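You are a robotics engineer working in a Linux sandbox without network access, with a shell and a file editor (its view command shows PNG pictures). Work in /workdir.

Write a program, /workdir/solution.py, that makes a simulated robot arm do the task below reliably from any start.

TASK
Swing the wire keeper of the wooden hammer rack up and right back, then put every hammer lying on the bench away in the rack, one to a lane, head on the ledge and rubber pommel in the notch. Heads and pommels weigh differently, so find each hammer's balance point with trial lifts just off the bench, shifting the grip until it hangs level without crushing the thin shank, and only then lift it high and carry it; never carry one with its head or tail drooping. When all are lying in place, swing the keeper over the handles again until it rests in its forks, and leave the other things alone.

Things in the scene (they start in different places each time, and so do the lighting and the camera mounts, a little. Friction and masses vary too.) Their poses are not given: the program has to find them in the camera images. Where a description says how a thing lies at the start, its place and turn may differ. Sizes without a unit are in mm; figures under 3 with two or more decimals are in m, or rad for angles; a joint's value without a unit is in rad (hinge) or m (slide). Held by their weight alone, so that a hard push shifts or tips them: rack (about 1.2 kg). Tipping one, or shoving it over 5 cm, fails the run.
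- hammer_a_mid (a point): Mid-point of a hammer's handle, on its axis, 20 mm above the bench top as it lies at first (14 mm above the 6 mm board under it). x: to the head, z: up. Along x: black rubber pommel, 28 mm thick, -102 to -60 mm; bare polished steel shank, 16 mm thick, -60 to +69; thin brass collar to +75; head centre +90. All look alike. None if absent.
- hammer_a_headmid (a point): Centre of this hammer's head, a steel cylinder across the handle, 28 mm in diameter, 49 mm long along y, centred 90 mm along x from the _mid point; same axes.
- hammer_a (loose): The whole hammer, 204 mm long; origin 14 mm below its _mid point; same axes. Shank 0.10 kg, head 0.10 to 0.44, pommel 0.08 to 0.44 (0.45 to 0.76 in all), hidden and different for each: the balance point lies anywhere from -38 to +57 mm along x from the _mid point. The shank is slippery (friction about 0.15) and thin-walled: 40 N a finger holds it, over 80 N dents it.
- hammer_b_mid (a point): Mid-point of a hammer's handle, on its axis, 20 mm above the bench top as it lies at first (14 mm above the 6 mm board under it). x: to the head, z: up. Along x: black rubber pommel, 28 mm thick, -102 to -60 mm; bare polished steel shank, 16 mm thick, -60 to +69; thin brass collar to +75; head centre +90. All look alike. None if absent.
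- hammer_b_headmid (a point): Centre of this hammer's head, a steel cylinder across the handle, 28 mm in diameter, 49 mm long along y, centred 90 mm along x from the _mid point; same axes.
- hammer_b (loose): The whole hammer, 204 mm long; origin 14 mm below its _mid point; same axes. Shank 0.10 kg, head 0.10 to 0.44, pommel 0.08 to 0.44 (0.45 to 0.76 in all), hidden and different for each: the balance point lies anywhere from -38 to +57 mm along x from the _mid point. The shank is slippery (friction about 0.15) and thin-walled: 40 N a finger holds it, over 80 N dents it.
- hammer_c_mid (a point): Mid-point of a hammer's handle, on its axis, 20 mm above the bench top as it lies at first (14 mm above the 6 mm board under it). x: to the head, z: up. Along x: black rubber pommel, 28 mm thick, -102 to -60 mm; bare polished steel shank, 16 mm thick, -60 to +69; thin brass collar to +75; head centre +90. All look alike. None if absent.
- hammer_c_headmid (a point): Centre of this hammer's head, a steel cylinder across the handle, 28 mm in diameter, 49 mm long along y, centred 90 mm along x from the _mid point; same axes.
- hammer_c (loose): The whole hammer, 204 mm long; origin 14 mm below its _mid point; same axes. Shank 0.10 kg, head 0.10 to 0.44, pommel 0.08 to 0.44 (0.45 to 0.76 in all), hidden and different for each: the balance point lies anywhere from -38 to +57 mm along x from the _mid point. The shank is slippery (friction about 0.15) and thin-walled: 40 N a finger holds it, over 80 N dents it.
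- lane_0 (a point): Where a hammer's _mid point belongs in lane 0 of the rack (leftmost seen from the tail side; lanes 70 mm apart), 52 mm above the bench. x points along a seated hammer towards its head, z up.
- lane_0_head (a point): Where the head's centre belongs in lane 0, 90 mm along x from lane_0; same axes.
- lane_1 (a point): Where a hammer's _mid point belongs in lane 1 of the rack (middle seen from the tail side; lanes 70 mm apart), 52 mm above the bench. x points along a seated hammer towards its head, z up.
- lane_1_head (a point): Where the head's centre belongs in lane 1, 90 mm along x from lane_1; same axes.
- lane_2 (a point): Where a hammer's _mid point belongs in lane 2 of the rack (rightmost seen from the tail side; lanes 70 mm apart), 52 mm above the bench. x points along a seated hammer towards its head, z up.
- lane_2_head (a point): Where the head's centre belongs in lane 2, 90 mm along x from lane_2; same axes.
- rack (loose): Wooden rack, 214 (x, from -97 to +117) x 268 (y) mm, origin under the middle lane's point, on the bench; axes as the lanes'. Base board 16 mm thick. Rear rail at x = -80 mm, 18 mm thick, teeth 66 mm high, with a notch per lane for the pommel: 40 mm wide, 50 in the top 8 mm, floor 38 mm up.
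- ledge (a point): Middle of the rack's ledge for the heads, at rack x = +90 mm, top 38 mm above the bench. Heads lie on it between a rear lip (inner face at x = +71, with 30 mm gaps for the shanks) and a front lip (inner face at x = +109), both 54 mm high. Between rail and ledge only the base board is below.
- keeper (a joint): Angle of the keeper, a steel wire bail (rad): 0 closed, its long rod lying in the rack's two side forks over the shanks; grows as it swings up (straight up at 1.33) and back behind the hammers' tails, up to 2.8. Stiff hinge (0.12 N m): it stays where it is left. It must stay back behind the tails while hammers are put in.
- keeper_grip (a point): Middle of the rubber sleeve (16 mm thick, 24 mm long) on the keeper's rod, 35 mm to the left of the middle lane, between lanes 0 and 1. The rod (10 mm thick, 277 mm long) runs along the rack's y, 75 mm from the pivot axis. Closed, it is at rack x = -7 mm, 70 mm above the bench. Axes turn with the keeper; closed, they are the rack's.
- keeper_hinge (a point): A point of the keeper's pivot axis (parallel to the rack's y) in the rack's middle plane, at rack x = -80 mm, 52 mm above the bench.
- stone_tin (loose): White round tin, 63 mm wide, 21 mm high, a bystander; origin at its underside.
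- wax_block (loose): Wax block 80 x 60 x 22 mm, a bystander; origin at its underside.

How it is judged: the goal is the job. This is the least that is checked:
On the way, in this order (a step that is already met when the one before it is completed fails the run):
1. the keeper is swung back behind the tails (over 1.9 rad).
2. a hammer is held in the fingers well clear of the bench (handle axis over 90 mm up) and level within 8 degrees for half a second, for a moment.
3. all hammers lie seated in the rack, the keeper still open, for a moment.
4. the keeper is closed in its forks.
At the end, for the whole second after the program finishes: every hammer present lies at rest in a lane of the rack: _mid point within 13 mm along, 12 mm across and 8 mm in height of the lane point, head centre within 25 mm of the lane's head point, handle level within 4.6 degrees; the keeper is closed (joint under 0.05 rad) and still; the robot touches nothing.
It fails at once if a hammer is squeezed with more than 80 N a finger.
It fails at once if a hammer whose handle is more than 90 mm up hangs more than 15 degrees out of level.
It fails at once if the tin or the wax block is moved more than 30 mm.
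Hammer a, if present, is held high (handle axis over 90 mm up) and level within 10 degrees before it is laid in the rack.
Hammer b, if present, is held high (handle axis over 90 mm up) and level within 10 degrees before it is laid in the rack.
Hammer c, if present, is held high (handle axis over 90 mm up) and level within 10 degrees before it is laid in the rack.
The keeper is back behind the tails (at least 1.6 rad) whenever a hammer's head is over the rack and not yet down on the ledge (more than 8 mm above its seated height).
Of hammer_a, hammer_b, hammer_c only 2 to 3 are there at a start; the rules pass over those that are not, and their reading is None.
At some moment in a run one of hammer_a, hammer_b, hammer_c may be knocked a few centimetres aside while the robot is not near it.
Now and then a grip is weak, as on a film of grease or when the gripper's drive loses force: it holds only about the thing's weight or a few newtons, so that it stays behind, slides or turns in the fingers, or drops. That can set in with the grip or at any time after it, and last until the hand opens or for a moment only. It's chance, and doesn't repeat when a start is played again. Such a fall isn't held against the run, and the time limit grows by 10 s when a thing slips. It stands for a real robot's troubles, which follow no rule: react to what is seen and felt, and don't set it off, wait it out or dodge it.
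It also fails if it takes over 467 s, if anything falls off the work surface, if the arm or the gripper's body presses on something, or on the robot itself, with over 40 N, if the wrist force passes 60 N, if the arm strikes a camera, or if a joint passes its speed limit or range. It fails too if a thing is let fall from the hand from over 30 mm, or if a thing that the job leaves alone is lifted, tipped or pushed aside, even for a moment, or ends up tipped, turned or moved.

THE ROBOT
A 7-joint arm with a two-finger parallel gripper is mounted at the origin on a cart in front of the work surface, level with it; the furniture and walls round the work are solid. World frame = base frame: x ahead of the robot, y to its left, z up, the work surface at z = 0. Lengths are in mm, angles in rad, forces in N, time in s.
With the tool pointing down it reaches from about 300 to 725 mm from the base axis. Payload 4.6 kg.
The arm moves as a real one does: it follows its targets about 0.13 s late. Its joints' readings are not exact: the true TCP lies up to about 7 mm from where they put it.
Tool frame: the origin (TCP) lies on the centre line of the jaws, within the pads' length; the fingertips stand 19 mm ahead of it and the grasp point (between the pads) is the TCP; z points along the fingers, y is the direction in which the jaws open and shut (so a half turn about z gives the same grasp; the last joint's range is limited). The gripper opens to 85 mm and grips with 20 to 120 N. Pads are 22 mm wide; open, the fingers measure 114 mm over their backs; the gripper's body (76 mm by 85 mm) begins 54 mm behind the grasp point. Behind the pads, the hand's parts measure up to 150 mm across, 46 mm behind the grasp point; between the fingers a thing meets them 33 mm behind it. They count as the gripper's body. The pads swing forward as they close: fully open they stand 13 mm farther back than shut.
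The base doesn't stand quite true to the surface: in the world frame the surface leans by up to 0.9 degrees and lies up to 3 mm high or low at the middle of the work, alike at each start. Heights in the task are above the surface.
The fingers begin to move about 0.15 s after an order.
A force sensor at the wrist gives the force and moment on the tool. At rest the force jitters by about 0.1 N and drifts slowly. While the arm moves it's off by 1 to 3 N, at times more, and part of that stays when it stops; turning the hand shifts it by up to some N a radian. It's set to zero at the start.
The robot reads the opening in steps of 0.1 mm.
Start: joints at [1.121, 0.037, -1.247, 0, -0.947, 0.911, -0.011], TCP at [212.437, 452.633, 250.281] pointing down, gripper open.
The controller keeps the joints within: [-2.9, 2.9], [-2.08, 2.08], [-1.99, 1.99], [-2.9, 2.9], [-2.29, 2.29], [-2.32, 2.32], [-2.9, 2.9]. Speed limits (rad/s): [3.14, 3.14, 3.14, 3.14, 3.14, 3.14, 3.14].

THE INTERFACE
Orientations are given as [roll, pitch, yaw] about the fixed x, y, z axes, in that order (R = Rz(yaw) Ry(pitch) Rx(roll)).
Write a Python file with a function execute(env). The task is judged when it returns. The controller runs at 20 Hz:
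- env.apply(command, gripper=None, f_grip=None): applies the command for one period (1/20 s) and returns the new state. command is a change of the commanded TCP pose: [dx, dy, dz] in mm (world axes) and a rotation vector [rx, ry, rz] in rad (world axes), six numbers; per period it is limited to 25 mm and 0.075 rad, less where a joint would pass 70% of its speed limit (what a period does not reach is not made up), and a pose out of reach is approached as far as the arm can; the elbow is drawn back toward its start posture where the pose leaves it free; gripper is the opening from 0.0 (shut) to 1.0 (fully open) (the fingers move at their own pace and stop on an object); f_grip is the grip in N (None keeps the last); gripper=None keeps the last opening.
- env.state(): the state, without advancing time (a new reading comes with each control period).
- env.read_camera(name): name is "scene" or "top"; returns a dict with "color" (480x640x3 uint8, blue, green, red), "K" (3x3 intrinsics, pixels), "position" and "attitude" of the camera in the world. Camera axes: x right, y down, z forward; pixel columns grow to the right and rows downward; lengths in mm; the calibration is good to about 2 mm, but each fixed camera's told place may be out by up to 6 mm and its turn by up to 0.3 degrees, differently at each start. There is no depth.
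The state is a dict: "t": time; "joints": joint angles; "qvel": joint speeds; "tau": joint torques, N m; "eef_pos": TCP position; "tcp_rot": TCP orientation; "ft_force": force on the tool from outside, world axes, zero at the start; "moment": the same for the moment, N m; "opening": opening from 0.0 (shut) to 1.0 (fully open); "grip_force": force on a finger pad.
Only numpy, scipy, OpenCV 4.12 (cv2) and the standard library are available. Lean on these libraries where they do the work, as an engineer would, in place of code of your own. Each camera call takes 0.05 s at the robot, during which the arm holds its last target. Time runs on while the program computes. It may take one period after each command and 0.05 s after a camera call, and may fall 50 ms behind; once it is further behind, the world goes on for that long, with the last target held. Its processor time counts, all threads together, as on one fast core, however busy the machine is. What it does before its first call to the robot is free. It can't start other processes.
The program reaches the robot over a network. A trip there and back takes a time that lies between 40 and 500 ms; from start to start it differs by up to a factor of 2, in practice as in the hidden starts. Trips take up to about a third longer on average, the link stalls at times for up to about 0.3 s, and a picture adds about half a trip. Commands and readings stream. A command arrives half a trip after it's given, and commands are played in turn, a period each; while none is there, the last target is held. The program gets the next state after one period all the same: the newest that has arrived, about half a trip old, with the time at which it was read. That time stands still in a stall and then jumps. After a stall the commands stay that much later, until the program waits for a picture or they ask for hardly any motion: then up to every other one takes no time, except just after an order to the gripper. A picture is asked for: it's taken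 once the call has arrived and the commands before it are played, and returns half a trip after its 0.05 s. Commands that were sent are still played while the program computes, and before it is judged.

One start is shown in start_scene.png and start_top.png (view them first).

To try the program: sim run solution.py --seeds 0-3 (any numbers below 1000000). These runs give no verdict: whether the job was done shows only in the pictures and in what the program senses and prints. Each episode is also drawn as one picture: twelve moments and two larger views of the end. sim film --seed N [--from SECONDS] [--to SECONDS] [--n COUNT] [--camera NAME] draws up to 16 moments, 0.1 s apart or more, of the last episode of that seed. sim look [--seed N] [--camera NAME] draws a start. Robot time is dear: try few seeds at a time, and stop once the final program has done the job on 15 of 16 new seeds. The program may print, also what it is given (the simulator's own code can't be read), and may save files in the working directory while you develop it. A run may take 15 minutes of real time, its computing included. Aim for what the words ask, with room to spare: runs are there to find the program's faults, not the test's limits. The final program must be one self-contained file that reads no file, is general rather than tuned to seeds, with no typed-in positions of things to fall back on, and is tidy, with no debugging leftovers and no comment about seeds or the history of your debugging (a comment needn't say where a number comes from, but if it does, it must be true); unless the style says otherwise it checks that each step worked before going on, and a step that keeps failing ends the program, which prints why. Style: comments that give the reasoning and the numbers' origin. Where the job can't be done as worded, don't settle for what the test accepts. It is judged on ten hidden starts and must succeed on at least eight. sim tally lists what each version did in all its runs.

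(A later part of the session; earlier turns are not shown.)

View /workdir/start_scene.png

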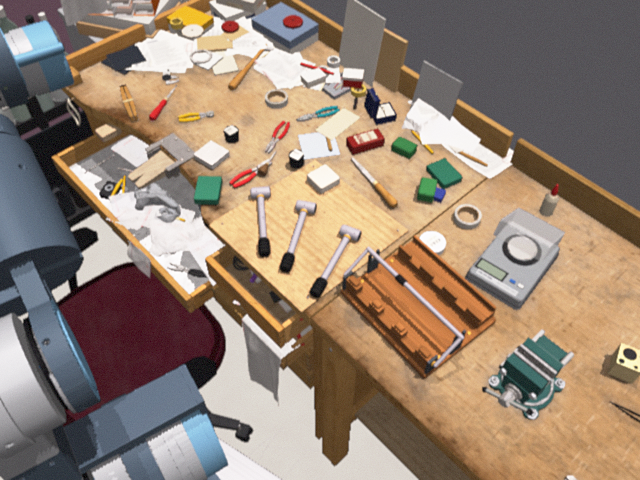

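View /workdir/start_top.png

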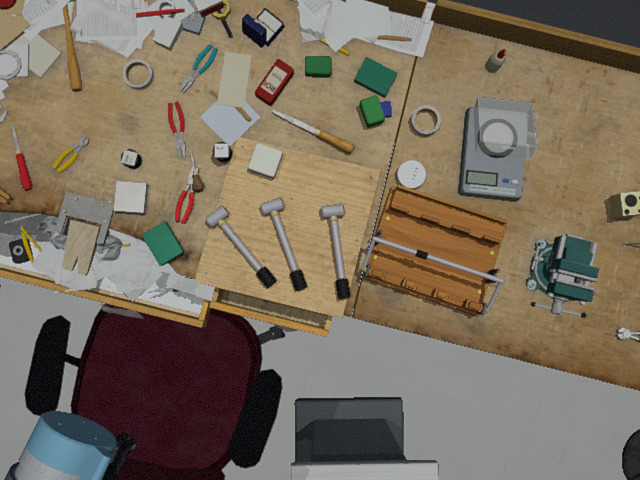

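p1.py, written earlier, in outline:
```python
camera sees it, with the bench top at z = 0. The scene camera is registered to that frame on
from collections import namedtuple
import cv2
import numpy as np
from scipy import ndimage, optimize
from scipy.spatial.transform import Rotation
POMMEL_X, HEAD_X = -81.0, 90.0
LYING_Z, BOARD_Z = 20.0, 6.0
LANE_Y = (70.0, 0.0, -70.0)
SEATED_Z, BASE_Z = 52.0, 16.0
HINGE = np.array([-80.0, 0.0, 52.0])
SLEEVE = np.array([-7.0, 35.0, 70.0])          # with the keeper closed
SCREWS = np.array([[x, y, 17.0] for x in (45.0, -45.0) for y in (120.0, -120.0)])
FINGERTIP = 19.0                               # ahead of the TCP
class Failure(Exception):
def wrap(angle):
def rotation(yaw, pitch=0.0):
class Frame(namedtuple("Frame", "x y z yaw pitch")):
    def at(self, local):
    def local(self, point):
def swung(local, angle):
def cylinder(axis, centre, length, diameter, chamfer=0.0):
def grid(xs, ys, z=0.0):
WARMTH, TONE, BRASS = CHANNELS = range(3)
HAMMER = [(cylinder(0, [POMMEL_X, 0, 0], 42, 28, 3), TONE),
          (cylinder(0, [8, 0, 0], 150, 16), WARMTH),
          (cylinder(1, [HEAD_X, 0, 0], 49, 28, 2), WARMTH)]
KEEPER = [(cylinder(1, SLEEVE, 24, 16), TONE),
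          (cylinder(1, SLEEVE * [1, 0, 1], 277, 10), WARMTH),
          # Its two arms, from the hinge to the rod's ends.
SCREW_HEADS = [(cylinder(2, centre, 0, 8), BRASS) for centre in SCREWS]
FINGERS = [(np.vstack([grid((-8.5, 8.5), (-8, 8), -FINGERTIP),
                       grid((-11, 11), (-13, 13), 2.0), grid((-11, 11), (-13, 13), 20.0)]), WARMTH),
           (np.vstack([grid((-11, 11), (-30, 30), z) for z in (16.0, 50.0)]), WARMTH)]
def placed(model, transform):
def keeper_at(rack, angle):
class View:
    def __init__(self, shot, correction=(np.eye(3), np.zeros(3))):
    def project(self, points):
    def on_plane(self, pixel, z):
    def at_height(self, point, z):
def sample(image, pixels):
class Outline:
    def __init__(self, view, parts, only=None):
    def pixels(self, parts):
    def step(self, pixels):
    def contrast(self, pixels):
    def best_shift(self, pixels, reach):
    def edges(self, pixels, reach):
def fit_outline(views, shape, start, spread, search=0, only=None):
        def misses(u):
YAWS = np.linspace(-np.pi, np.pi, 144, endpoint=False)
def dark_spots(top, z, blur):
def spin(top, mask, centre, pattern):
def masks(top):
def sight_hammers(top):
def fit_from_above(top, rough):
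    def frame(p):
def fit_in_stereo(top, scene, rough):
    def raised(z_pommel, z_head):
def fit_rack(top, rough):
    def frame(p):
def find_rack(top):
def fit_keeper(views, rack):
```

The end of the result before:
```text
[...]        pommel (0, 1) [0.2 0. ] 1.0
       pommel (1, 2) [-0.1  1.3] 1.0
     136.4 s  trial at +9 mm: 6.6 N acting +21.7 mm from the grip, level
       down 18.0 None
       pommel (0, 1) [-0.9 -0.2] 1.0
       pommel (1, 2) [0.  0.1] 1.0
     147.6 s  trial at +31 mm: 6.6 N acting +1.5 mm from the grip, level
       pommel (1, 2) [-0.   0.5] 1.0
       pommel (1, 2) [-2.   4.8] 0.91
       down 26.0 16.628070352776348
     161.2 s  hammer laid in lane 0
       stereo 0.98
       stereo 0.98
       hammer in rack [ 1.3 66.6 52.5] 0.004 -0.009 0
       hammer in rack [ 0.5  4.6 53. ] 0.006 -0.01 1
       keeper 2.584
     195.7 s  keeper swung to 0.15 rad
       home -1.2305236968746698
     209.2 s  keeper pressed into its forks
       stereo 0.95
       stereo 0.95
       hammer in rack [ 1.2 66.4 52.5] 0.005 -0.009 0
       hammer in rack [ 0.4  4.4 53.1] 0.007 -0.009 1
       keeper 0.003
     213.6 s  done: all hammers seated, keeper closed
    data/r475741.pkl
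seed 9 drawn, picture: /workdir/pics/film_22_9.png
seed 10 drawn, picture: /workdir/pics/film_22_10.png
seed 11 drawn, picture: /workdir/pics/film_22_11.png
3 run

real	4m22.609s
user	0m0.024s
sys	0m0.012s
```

```bash
cd /workdir; cat > t6.py <<'E'
import pickle,sys,numpy as np
from p1 import rotation
np.set_printoptions(precision=1,suppress=True,linewidth=200)
for f,a,b in (('472188',161.5,164),('475741',158.5,161),('472188',119,121.5),('487138',102.5,105),('487138',152.5,155)):
    log,pics=pickle.load(open(f'data/r{f}.pkl','rb'));L=[l for l in log if a<l['t']<b];print(f);R=rotation(L[0]['tcp_rot'][2])
    for l in L[::3]:
        F=(l['ft_force']-L[0]['ft_force'])@R;M=(l['moment']-L[0]['moment'])@R*1000+np.cross([0,0,190],F)
        print('  ',round(l['t'],2),round(l['eef_pos'][2],1),F,M,round(l['opening']*85,1),round(l['grip_force']))
E
python3 t6.py; sim film --seed 9 --from 159 --to 166 --n 6
```

```text
472188
   161.53 73.8 [0. 0. 0.] [0. 0. 0.] 13.7 50
   161.68 73.2 [0.  0.2 0.4] [-29.   11.7   1.8] 13.7 50
   161.83 72.4 [0.1 0.1 0.2] [-22.8  15.3  11.2] 13.7 50
   161.98 71.7 [-0.3  0.2  0. ] [-31.3 -57.1   8.2] 13.7 50
   162.12 71.1 [-0.2  0.2  0.3] [-27.4 -38.1   1.7] 13.7 50
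   162.28 70.4 [-0.1 -0.1  0.6] [ 17.2 -16.7   0.6] 13.7 50
   162.43 69.8 [-0.8 -0.   1.8] [ -2.2 -84.2   5.8] 13.7 50
   162.58 69.2 [-1.5 -0.3  3. ] [  25.8 -197.3   -2.7] 13.7 50
   162.74 68.5 [-1.9 -0.5  4.4] [  55.9 -231.1  -11.6] 13.7 51
   162.88 67.8 [-2.2 -0.   4.2] [  46.3 -255.    12.5] 13.7 51
   162.94 67.5 [-1.4  0.2  3.1] [  55.9 -181.1   37.2] 13.7 50
   163.16 67.1 [-5.4 -0.5 14.8] [  57.6 -197.    67.8] 13.7 52
   163.32 67.0 [-7.5 -1.  20.3] [ 101.2 -186.5   69.8] 13.7 52
   163.47 66.8 [-8.4 -0.5 25.4] [  59.1 -205.    57.8] 13.7 53
   163.61 66.8 [-8.2 -0.5 25.6] [  61.3 -169.1   60.3] 13.7 53
   163.78 66.8 [-8.2 -0.6 25.7] [  76.9 -174.6   50.7] 13.7 53
   163.94 66.8 [-7.1 -0.6 22.9] [  85.7 -188.4   61. ] 13.7 53
475741
   158.52 73.7 [0. 0. 0.] [0. 0. 0.] 13.9 49
   158.66 73.1 [-0.  -0.1 -0.2] [24.  -2.4  6.2] 13.9 49
   158.8 72.6 [ 0.1 -0.  -0.1] [11.8 13.6  2.3] 13.9 49
   158.95 71.7 [ 0.1 -0.1 -0.2] [24.8 26.3  4.2] 13.9 49
   159.11 71.1 [ 0.2 -0.1 -0. ] [25.5 44.5  2.5] 13.9 49
   159.25 70.6 [ 0.1 -0.1 -0.2] [13.5 29.8 -8. ] 13.9 49
   159.42 69.9 [ 0.  -0.1 -0.3] [30.1 12.8  5.5] 13.9 49
   159.56 69.3 [-0.6 -0.1  1.2] [ 20.3 -38.2   0.5] 13.9 49
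   159.71 68.8 [-1.2 -0.3  2.1] [ 27.1 -92.9   0.1] 13.9 49
   159.86 68.2 [-1.9 -0.6  3.5] [  33.3 -175.6  -13.5] 13.9 49
   160.02 67.6 [-1.7 -0.9  3.6] [  21.2 -189.5  -23.6] 13.9 49
   160.12 67.1 [-2.8 -1.5  7.4] [  84.5 -256.2  -10.6] 13.9 50
   160.26 66.9 [-4.6 -2.5 13. ] [ 110.2 -204.4  -12.9] 13.9 50
   160.45 66.6 [-6.3 -4.3 19.3] [ 147.4 -161.3    4.4] 13.9 51
   160.62 66.2 [-6.1 -4.6 21.2] [150.7 -98.6 -31.6] 13.9 51
   160.77 66.2 [-6.3 -4.6 21.5] [ 174.9 -110.6  -36.6] 13.9 51
   160.9 66.3 [-5.7 -4.3 19.1] [ 149.4 -102.8  -38. ] 13.9 51
472188
   119.04 75.7 [0. 0. 0.] [0. 0. 0.] 14.0 49
   119.17 75.2 [ 0.   0.1 -0.2] [-21.7   9.1  -8.1] 14.0 49
   119.33 74.3 [ 0.1  0.1 -0.2] [-20.4  20.8 -13.2] 14.0 49
   119.46 73.6 [ 0.3  0.1 -0.3] [-20.9  60.5  -0.9] 14.0 49
   119.62 73.1 [ 0.1  0.2 -0.2] [-38.   21.1  -5.1] 14.0 49
   119.79 72.3 [ 0.1 -0.  -0.2] [ 3.3 24.4 -9. ] 14.0 49
   119.94 71.5 [ 0.1 -0.1 -0. ] [16.6 16.7 -5.2] 14.0 49
   120.09 71.0 [-0.5 -0.1  1.2] [-30.5 -22.7 -22.8] 14.0 49
   120.23 70.5 [-1.9 -0.   3.3] [-47.9 -79.7 -38. ] 14.0 49
   120.38 69.8 [-3.3  0.6  5.8] [-104.1 -177.7  -34. ] 14.0 49
   120.53 69.0 [-3.1  0.9  5.6] [ -94.9 -158.8  -35.5] 14.0 49
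   120.69 68.2 [-2.9  1.6  7.9] [-107.8 -132.2    1.7] 14.0 50
   120.84 68.0 [-5.   2.4 14. ] [-159.2 -142.8   -7.1] 14.0 50
   120.98 67.6 [-5.5  4.3 17. ] [-172.1  -78.7   12.5] 14.0 51
   121.13 67.4 [-6.9  3.5 21.6] [-261.5 -101.2   -2.3] 14.0 51
   121.27 67.4 [-6.5  3.2 21.4] [-254.5  -86.8  -16.1] 14.0 51
   121.42 67.4 [-5.4  3.  18.3] [-237.   -71.3   -0.6] 14.0 51
487138
   102.68 50.7 [0. 0. 0.] [0. 0. 0.] 14.0 49
   102.8 50.7 [ 0.   0.2 -0. ] [-40.9   6.8  -4.3] 14.0 49
   103.0 50.7 [0.  0.2 0. ] [-30.7  13.9   4.3] 14.0 49
   103.15 50.7 [-0.   0.2  0. ] [-41.2  -9.7  -2.8] 14.0 49
   103.33 50.8 [-0.   0.1  0.7] [-37.1 -43.2 -16.9] 13.9 42
   103.48 51.3 [0.  0.1 6.1] [-28.7 -37.   -4.1] 0.5 0
   103.63 51.3 [-0.1  0.2  6. ] [-44.4 -53.6   2. ] 0.0 0
   103.78 51.3 [-0.   0.1  6.1] [-33.9 -59.4  -6.9] 0.0 0
   103.92 51.3 [-0.1  0.1  6. ] [-31.4 -54.5  -3.2] 0.0 0
   104.06 51.0 [-0.5  0.2 13.4] [-16.7 -42.5   0.4] 0.0 4
   104.22 50.9 [-2.3  0.3 20.4] [-24.8 -17.3   2.8] 0.0 7
   104.38 50.8 [-2.9  0.3 21.4] [-21.7 -26.8  -0.3] 0.0 8
   104.51 50.8 [-3.   0.3 21.7] [-16.8 -12.1  -0.7] 0.0 8
   104.66 50.8 [-3.4  0.3 22.4] [-31.7 -10.6   5.3] 0.0 8
   104.79 50.8 [-3.4  0.4 22.4] [-38.3 -14.    1.1] 0.0 8
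   104.93 50.9 [-0.7  0.4 18.4] [-34.  -38.    6.7] 0.0 6
487138
   152.82 51.9 [0. 0. 0.] [0. 0. 0.] 13.6 49
   152.97 51.9 [ 0.1 -0.   0. ] [ 4.3 13.2 -2.8] 13.6 49
   153.1 51.9 [ 0. -0. -0.] [-9.8  3.4  6.5] 13.6 49
   153.22 51.9 [0.1 0.  0.1] [ 7.7  8.1 -3.3] 13.6 49
   153.43 51.9 [ 0.  0. -0.] [-4.6  0.7  0.8] 13.6 49
   153.56 51.9 [-0. -0.  0.] [12.7  6.6 -2.9] 13.6 49
   153.68 51.9 [-0.3 -0.   0. ] [ 17.6   8.8 -12.9] 13.6 49
   153.88 51.9 [-0.5  0.  -0.2] [-3.9 29.6  3. ] 13.6 49
   154.02 51.9 [-0.9  0.1 -0.2] [ 3.7 12.2 -0.5] 13.6 49
   154.17 51.9 [-1.1 -0.3 -0.3] [18.7 22.5 17.8] 13.6 49
   154.32 51.6 [-0.  -0.1  0.4] [-20.9  18.1  17.3] 13.5 49
   154.45 51.0 [-0.4 -0.3  5.6] [ 8.7 -4.6 14.4] 0.9 1
   154.57 50.8 [-0.8 -0.3 10.9] [1.7 1.2 6.1] 0.0 4
   154.76 50.9 [-0.7 -0.2 10.8] [-8.9  8.  11.8] 0.0 3
   154.88 50.9 [-0.8 -0.4 10.7] [ 16.3 -13.1  18.6] 0.0 3
picture: /workdir/pics/part_0_9.png
```

```bash
cd /workdir; cat > t7.py <<'E'
import pickle,sys,numpy as np,cv2
from p1 import *
rows=[]
for f,a,b in (('472188',130,170),('475741',125,168)):
    log,pics=pickle.load(open(f'data/r{f}.pkl','rb'));I=[]
    P=[(s,c) for n,s,c in pics if n=='scene' and s and a<s['t']<b and s['eef_pos'][0]>400]
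    for s,c in P[:1]+P[-4:]:
        u,v=View(c).project(s['eef_pos']).astype(int);I.append(cv2.resize(c['color'][v-50:v+60,u-45:u+45],None,fx=4.2,fy=4.2,interpolation=cv2.INTER_CUBIC));print(s['t'],s['eef_pos'].round(1),s['tcp_rot'].round(3),round(s['opening']*85,1))
    rows.append(np.hstack(I))
    L=[l for l in log if a<l['t']<b and l['grip_force']>20];print([(round(l['t'],1),round(l['opening']*85,1)) for l in L[::12]])
cv2.imwrite('m.png',np.vstack(rows))
E
python3 t7.py
```

View /workdir/m.png

View /workdir/pics/part_0_9.png

```text
130.4583 [579.7 285.4  83.2] [ 3.141e+00 -1.000e-03  6.420e-01] 32.0
149.2583 [588.3 292.   33. ] [3.142 0.    0.642] 14.0
150.7917 [588.3 292.1  50.5] [ 3.142 -0.     0.642] 13.7
153.2917 [587.9 291.8 131.4] [-3.141e+00  1.000e-03  6.420e-01] 13.7
157.1083 [ 594.6 -119.8  129.2] [ 3.142  0.    -0.312] 13.7
[(139.2, 14.0), (140.3, 14.0), (140.9, 14.0), (142.0, 14.0), (142.6, 14.0), (143.2, 14.0), (143.8, 14.0), (144.4, 14.0), (145.0, 14.0), (145.6, 14.0), (146.2, 14.0), (146.8, 14.0), (149.8, 14.0), (150.4, 14.0), (151.6, 13.7), (152.2, 13.7), (152.8, 13.7), (153.9, 13.7), (154.5, 13.7), (155.1, 13.7), (155.7, 13.7), (156.3, 13.7), (156.9, 13.7), (158.1, 13.7), (158.7, 13.7), (159.3, 13.7), (159.9, 13.7), (160.5, 13.7), (161.1, 13.7), (161.7, 13.7), (162.3, 13.7), (162.9, 13.7), (163.5, 13.7)]
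133.6583 [662.7 275.4  34.1] [ 3.141e+00 -1.000e-03  7.430e-01] 14.0
144.9333 [678.5 290.2  34.3] [ 3.141e+00 -1.000e-03  7.430e-01] 14.0
146.6167 [678.4 290.2  51.9] [ 3.141 -0.     0.743] 13.9
149.4 [678.5 290.2 132.4] [ 3.141e+00 -1.000e-03  7.440e-01] 13.9
153.375 [ 627.1 -124.8  129.5] [-3.141e+00 -1.000e-03 -4.230e-01] 13.9
[(133.3, 14.2), (134.6, 14.0), (135.2, 13.9), (136.5, 13.9), (137.1, 13.9), (137.7, 13.9), (138.3, 13.9), (138.9, 13.9), (139.5, 13.9), (140.1, 13.9), (140.7, 13.9), (141.3, 13.9), (141.9, 13.9), (144.8, 14.0), (146.1, 14.0), (147.3, 13.9), (147.9, 13.9), (148.5, 13.9), (149.1, 13.9), (150.3, 13.9), (150.9, 13.9), (151.5, 13.9), (152.1, 13.9), (152.7, 13.9), (153.3, 13.9), (154.6, 13.9), (155.1, 13.9), (155.7, 13.9), (156.3, 13.9), (157.0, 13.9), (157.5, 13.9), (158.0, 13.9), (158.8, 13.9), (159.4, 13.9), (160.0, 13.9), (160.6, 13.9)]
```

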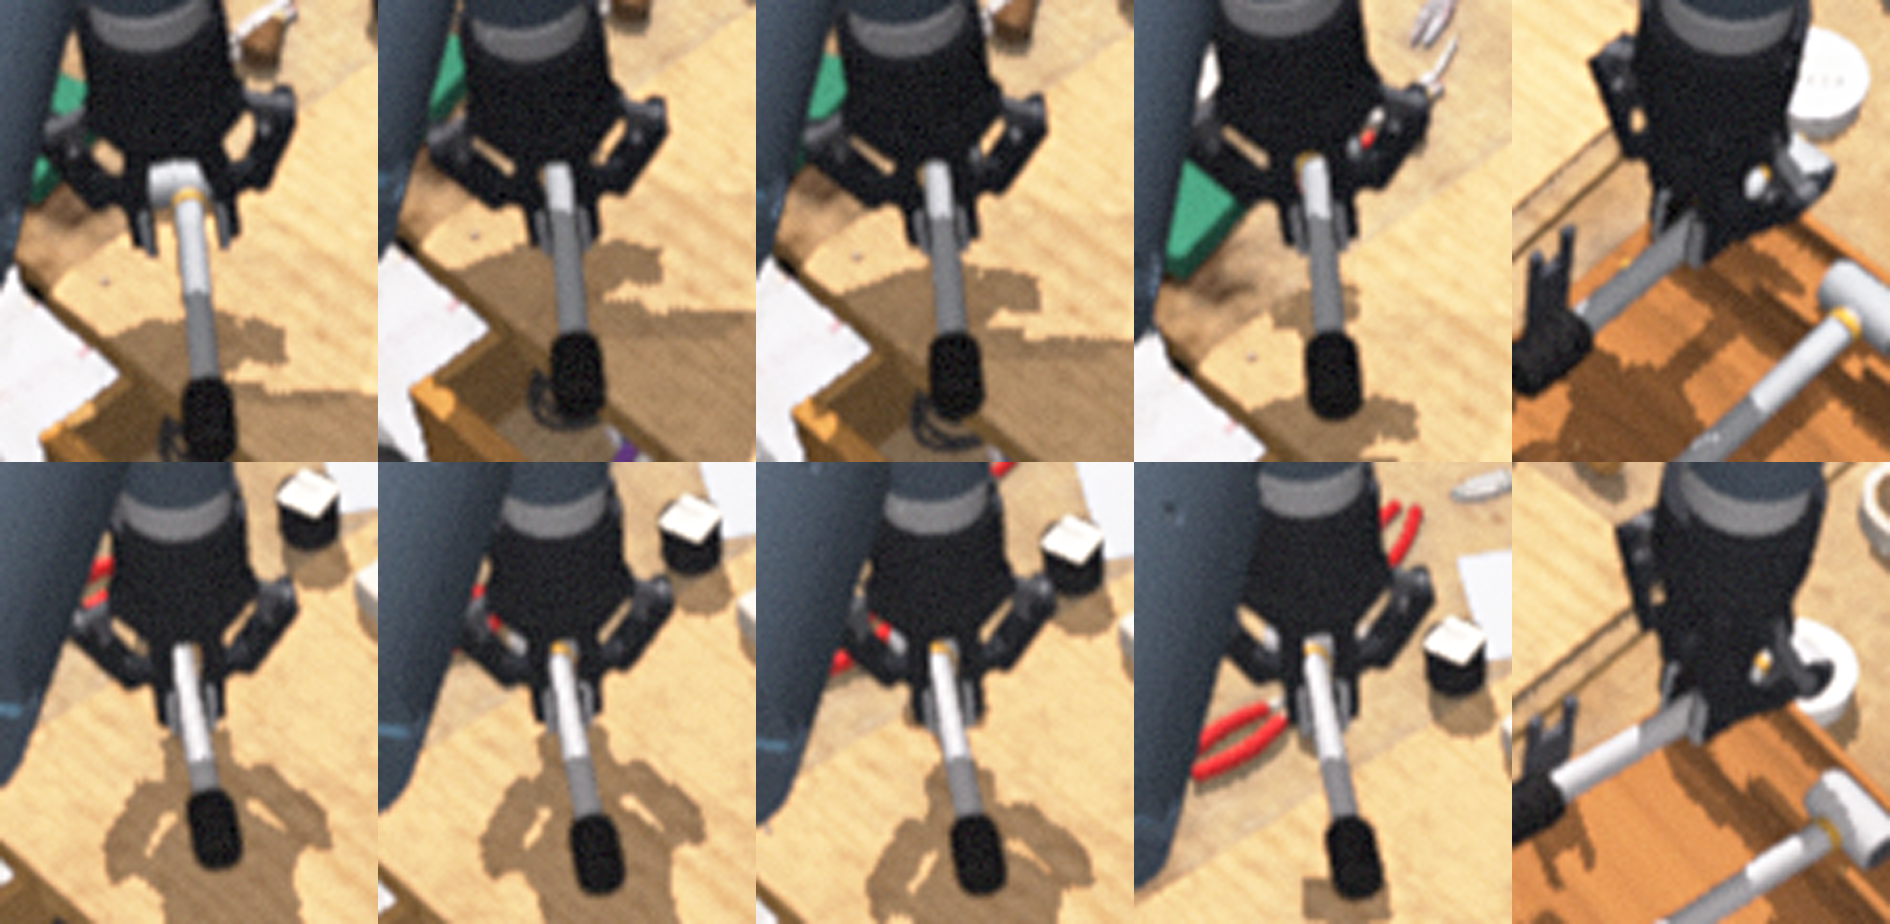

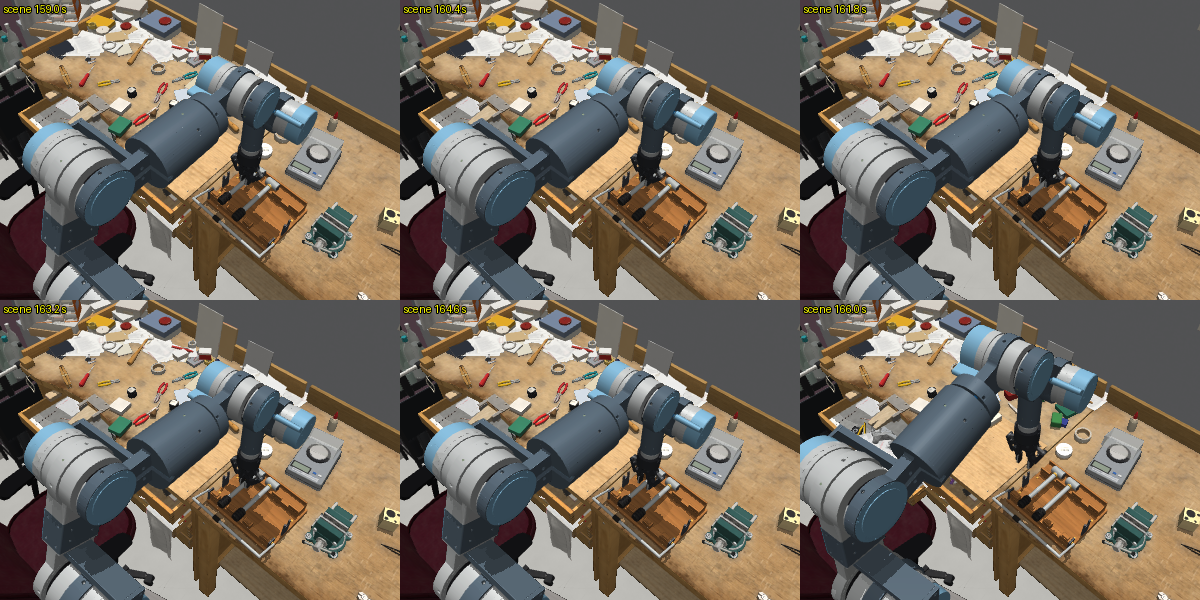

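```bash
cd /workdir; cat > t8.py <<'E'
import pickle,sys,numpy as np,cv2
from p1 import *
I=[]
for f,t,lane in (('472188',157.1,70),('475741',153.4,70),('487138',192,70),('482333',204,70),('473507',164,70),('474561',264,70)):
    log,pics=pickle.load(open(f'data/r{f}.pkl','rb'))
    top=View(pics[0][2]);rack=find_rack(top);H=[fit_from_above(top,h) for s,h in sight_hammers(top) if s>.6];q=fit_keeper([top],rack)
    c,su=register_scene(pics[1][2],rack,q,H)
    rack=fit_rack(View([p for p in pics if p[0]=='top' and p[1] and p[1]['t']<t][-1][2]),rack)
    s,sh=min([(s,x) for n,s,x in pics if n=='scene' and s and s['eef_pos'][1]<0],key=lambda p:abs(p[0]['t']-t))
    v=View(sh,c);h=Frame(*rack.at([0,lane,118]),rack.yaw,0);parts=placed(HAMMER,h.at);S=7
    im=cv2.resize(sh['color'],None,fx=S,fy=S,interpolation=cv2.INTER_CUBIC)
    for p in Outline(v,parts).pixels(parts): cv2.circle(im,tuple(((p+.5)*S).astype(int)),2,(0,255,0),-1)
    u,w=(v.project(np.array(h[:3]))*S).astype(int);I.append(im[w-330:w+300,u-330:u+330])
cv2.imwrite('m.png',np.vstack([np.hstack(I[:3]),np.hstack(I[3:])]))
E
python3 t8.py
```

View /workdir/m.png

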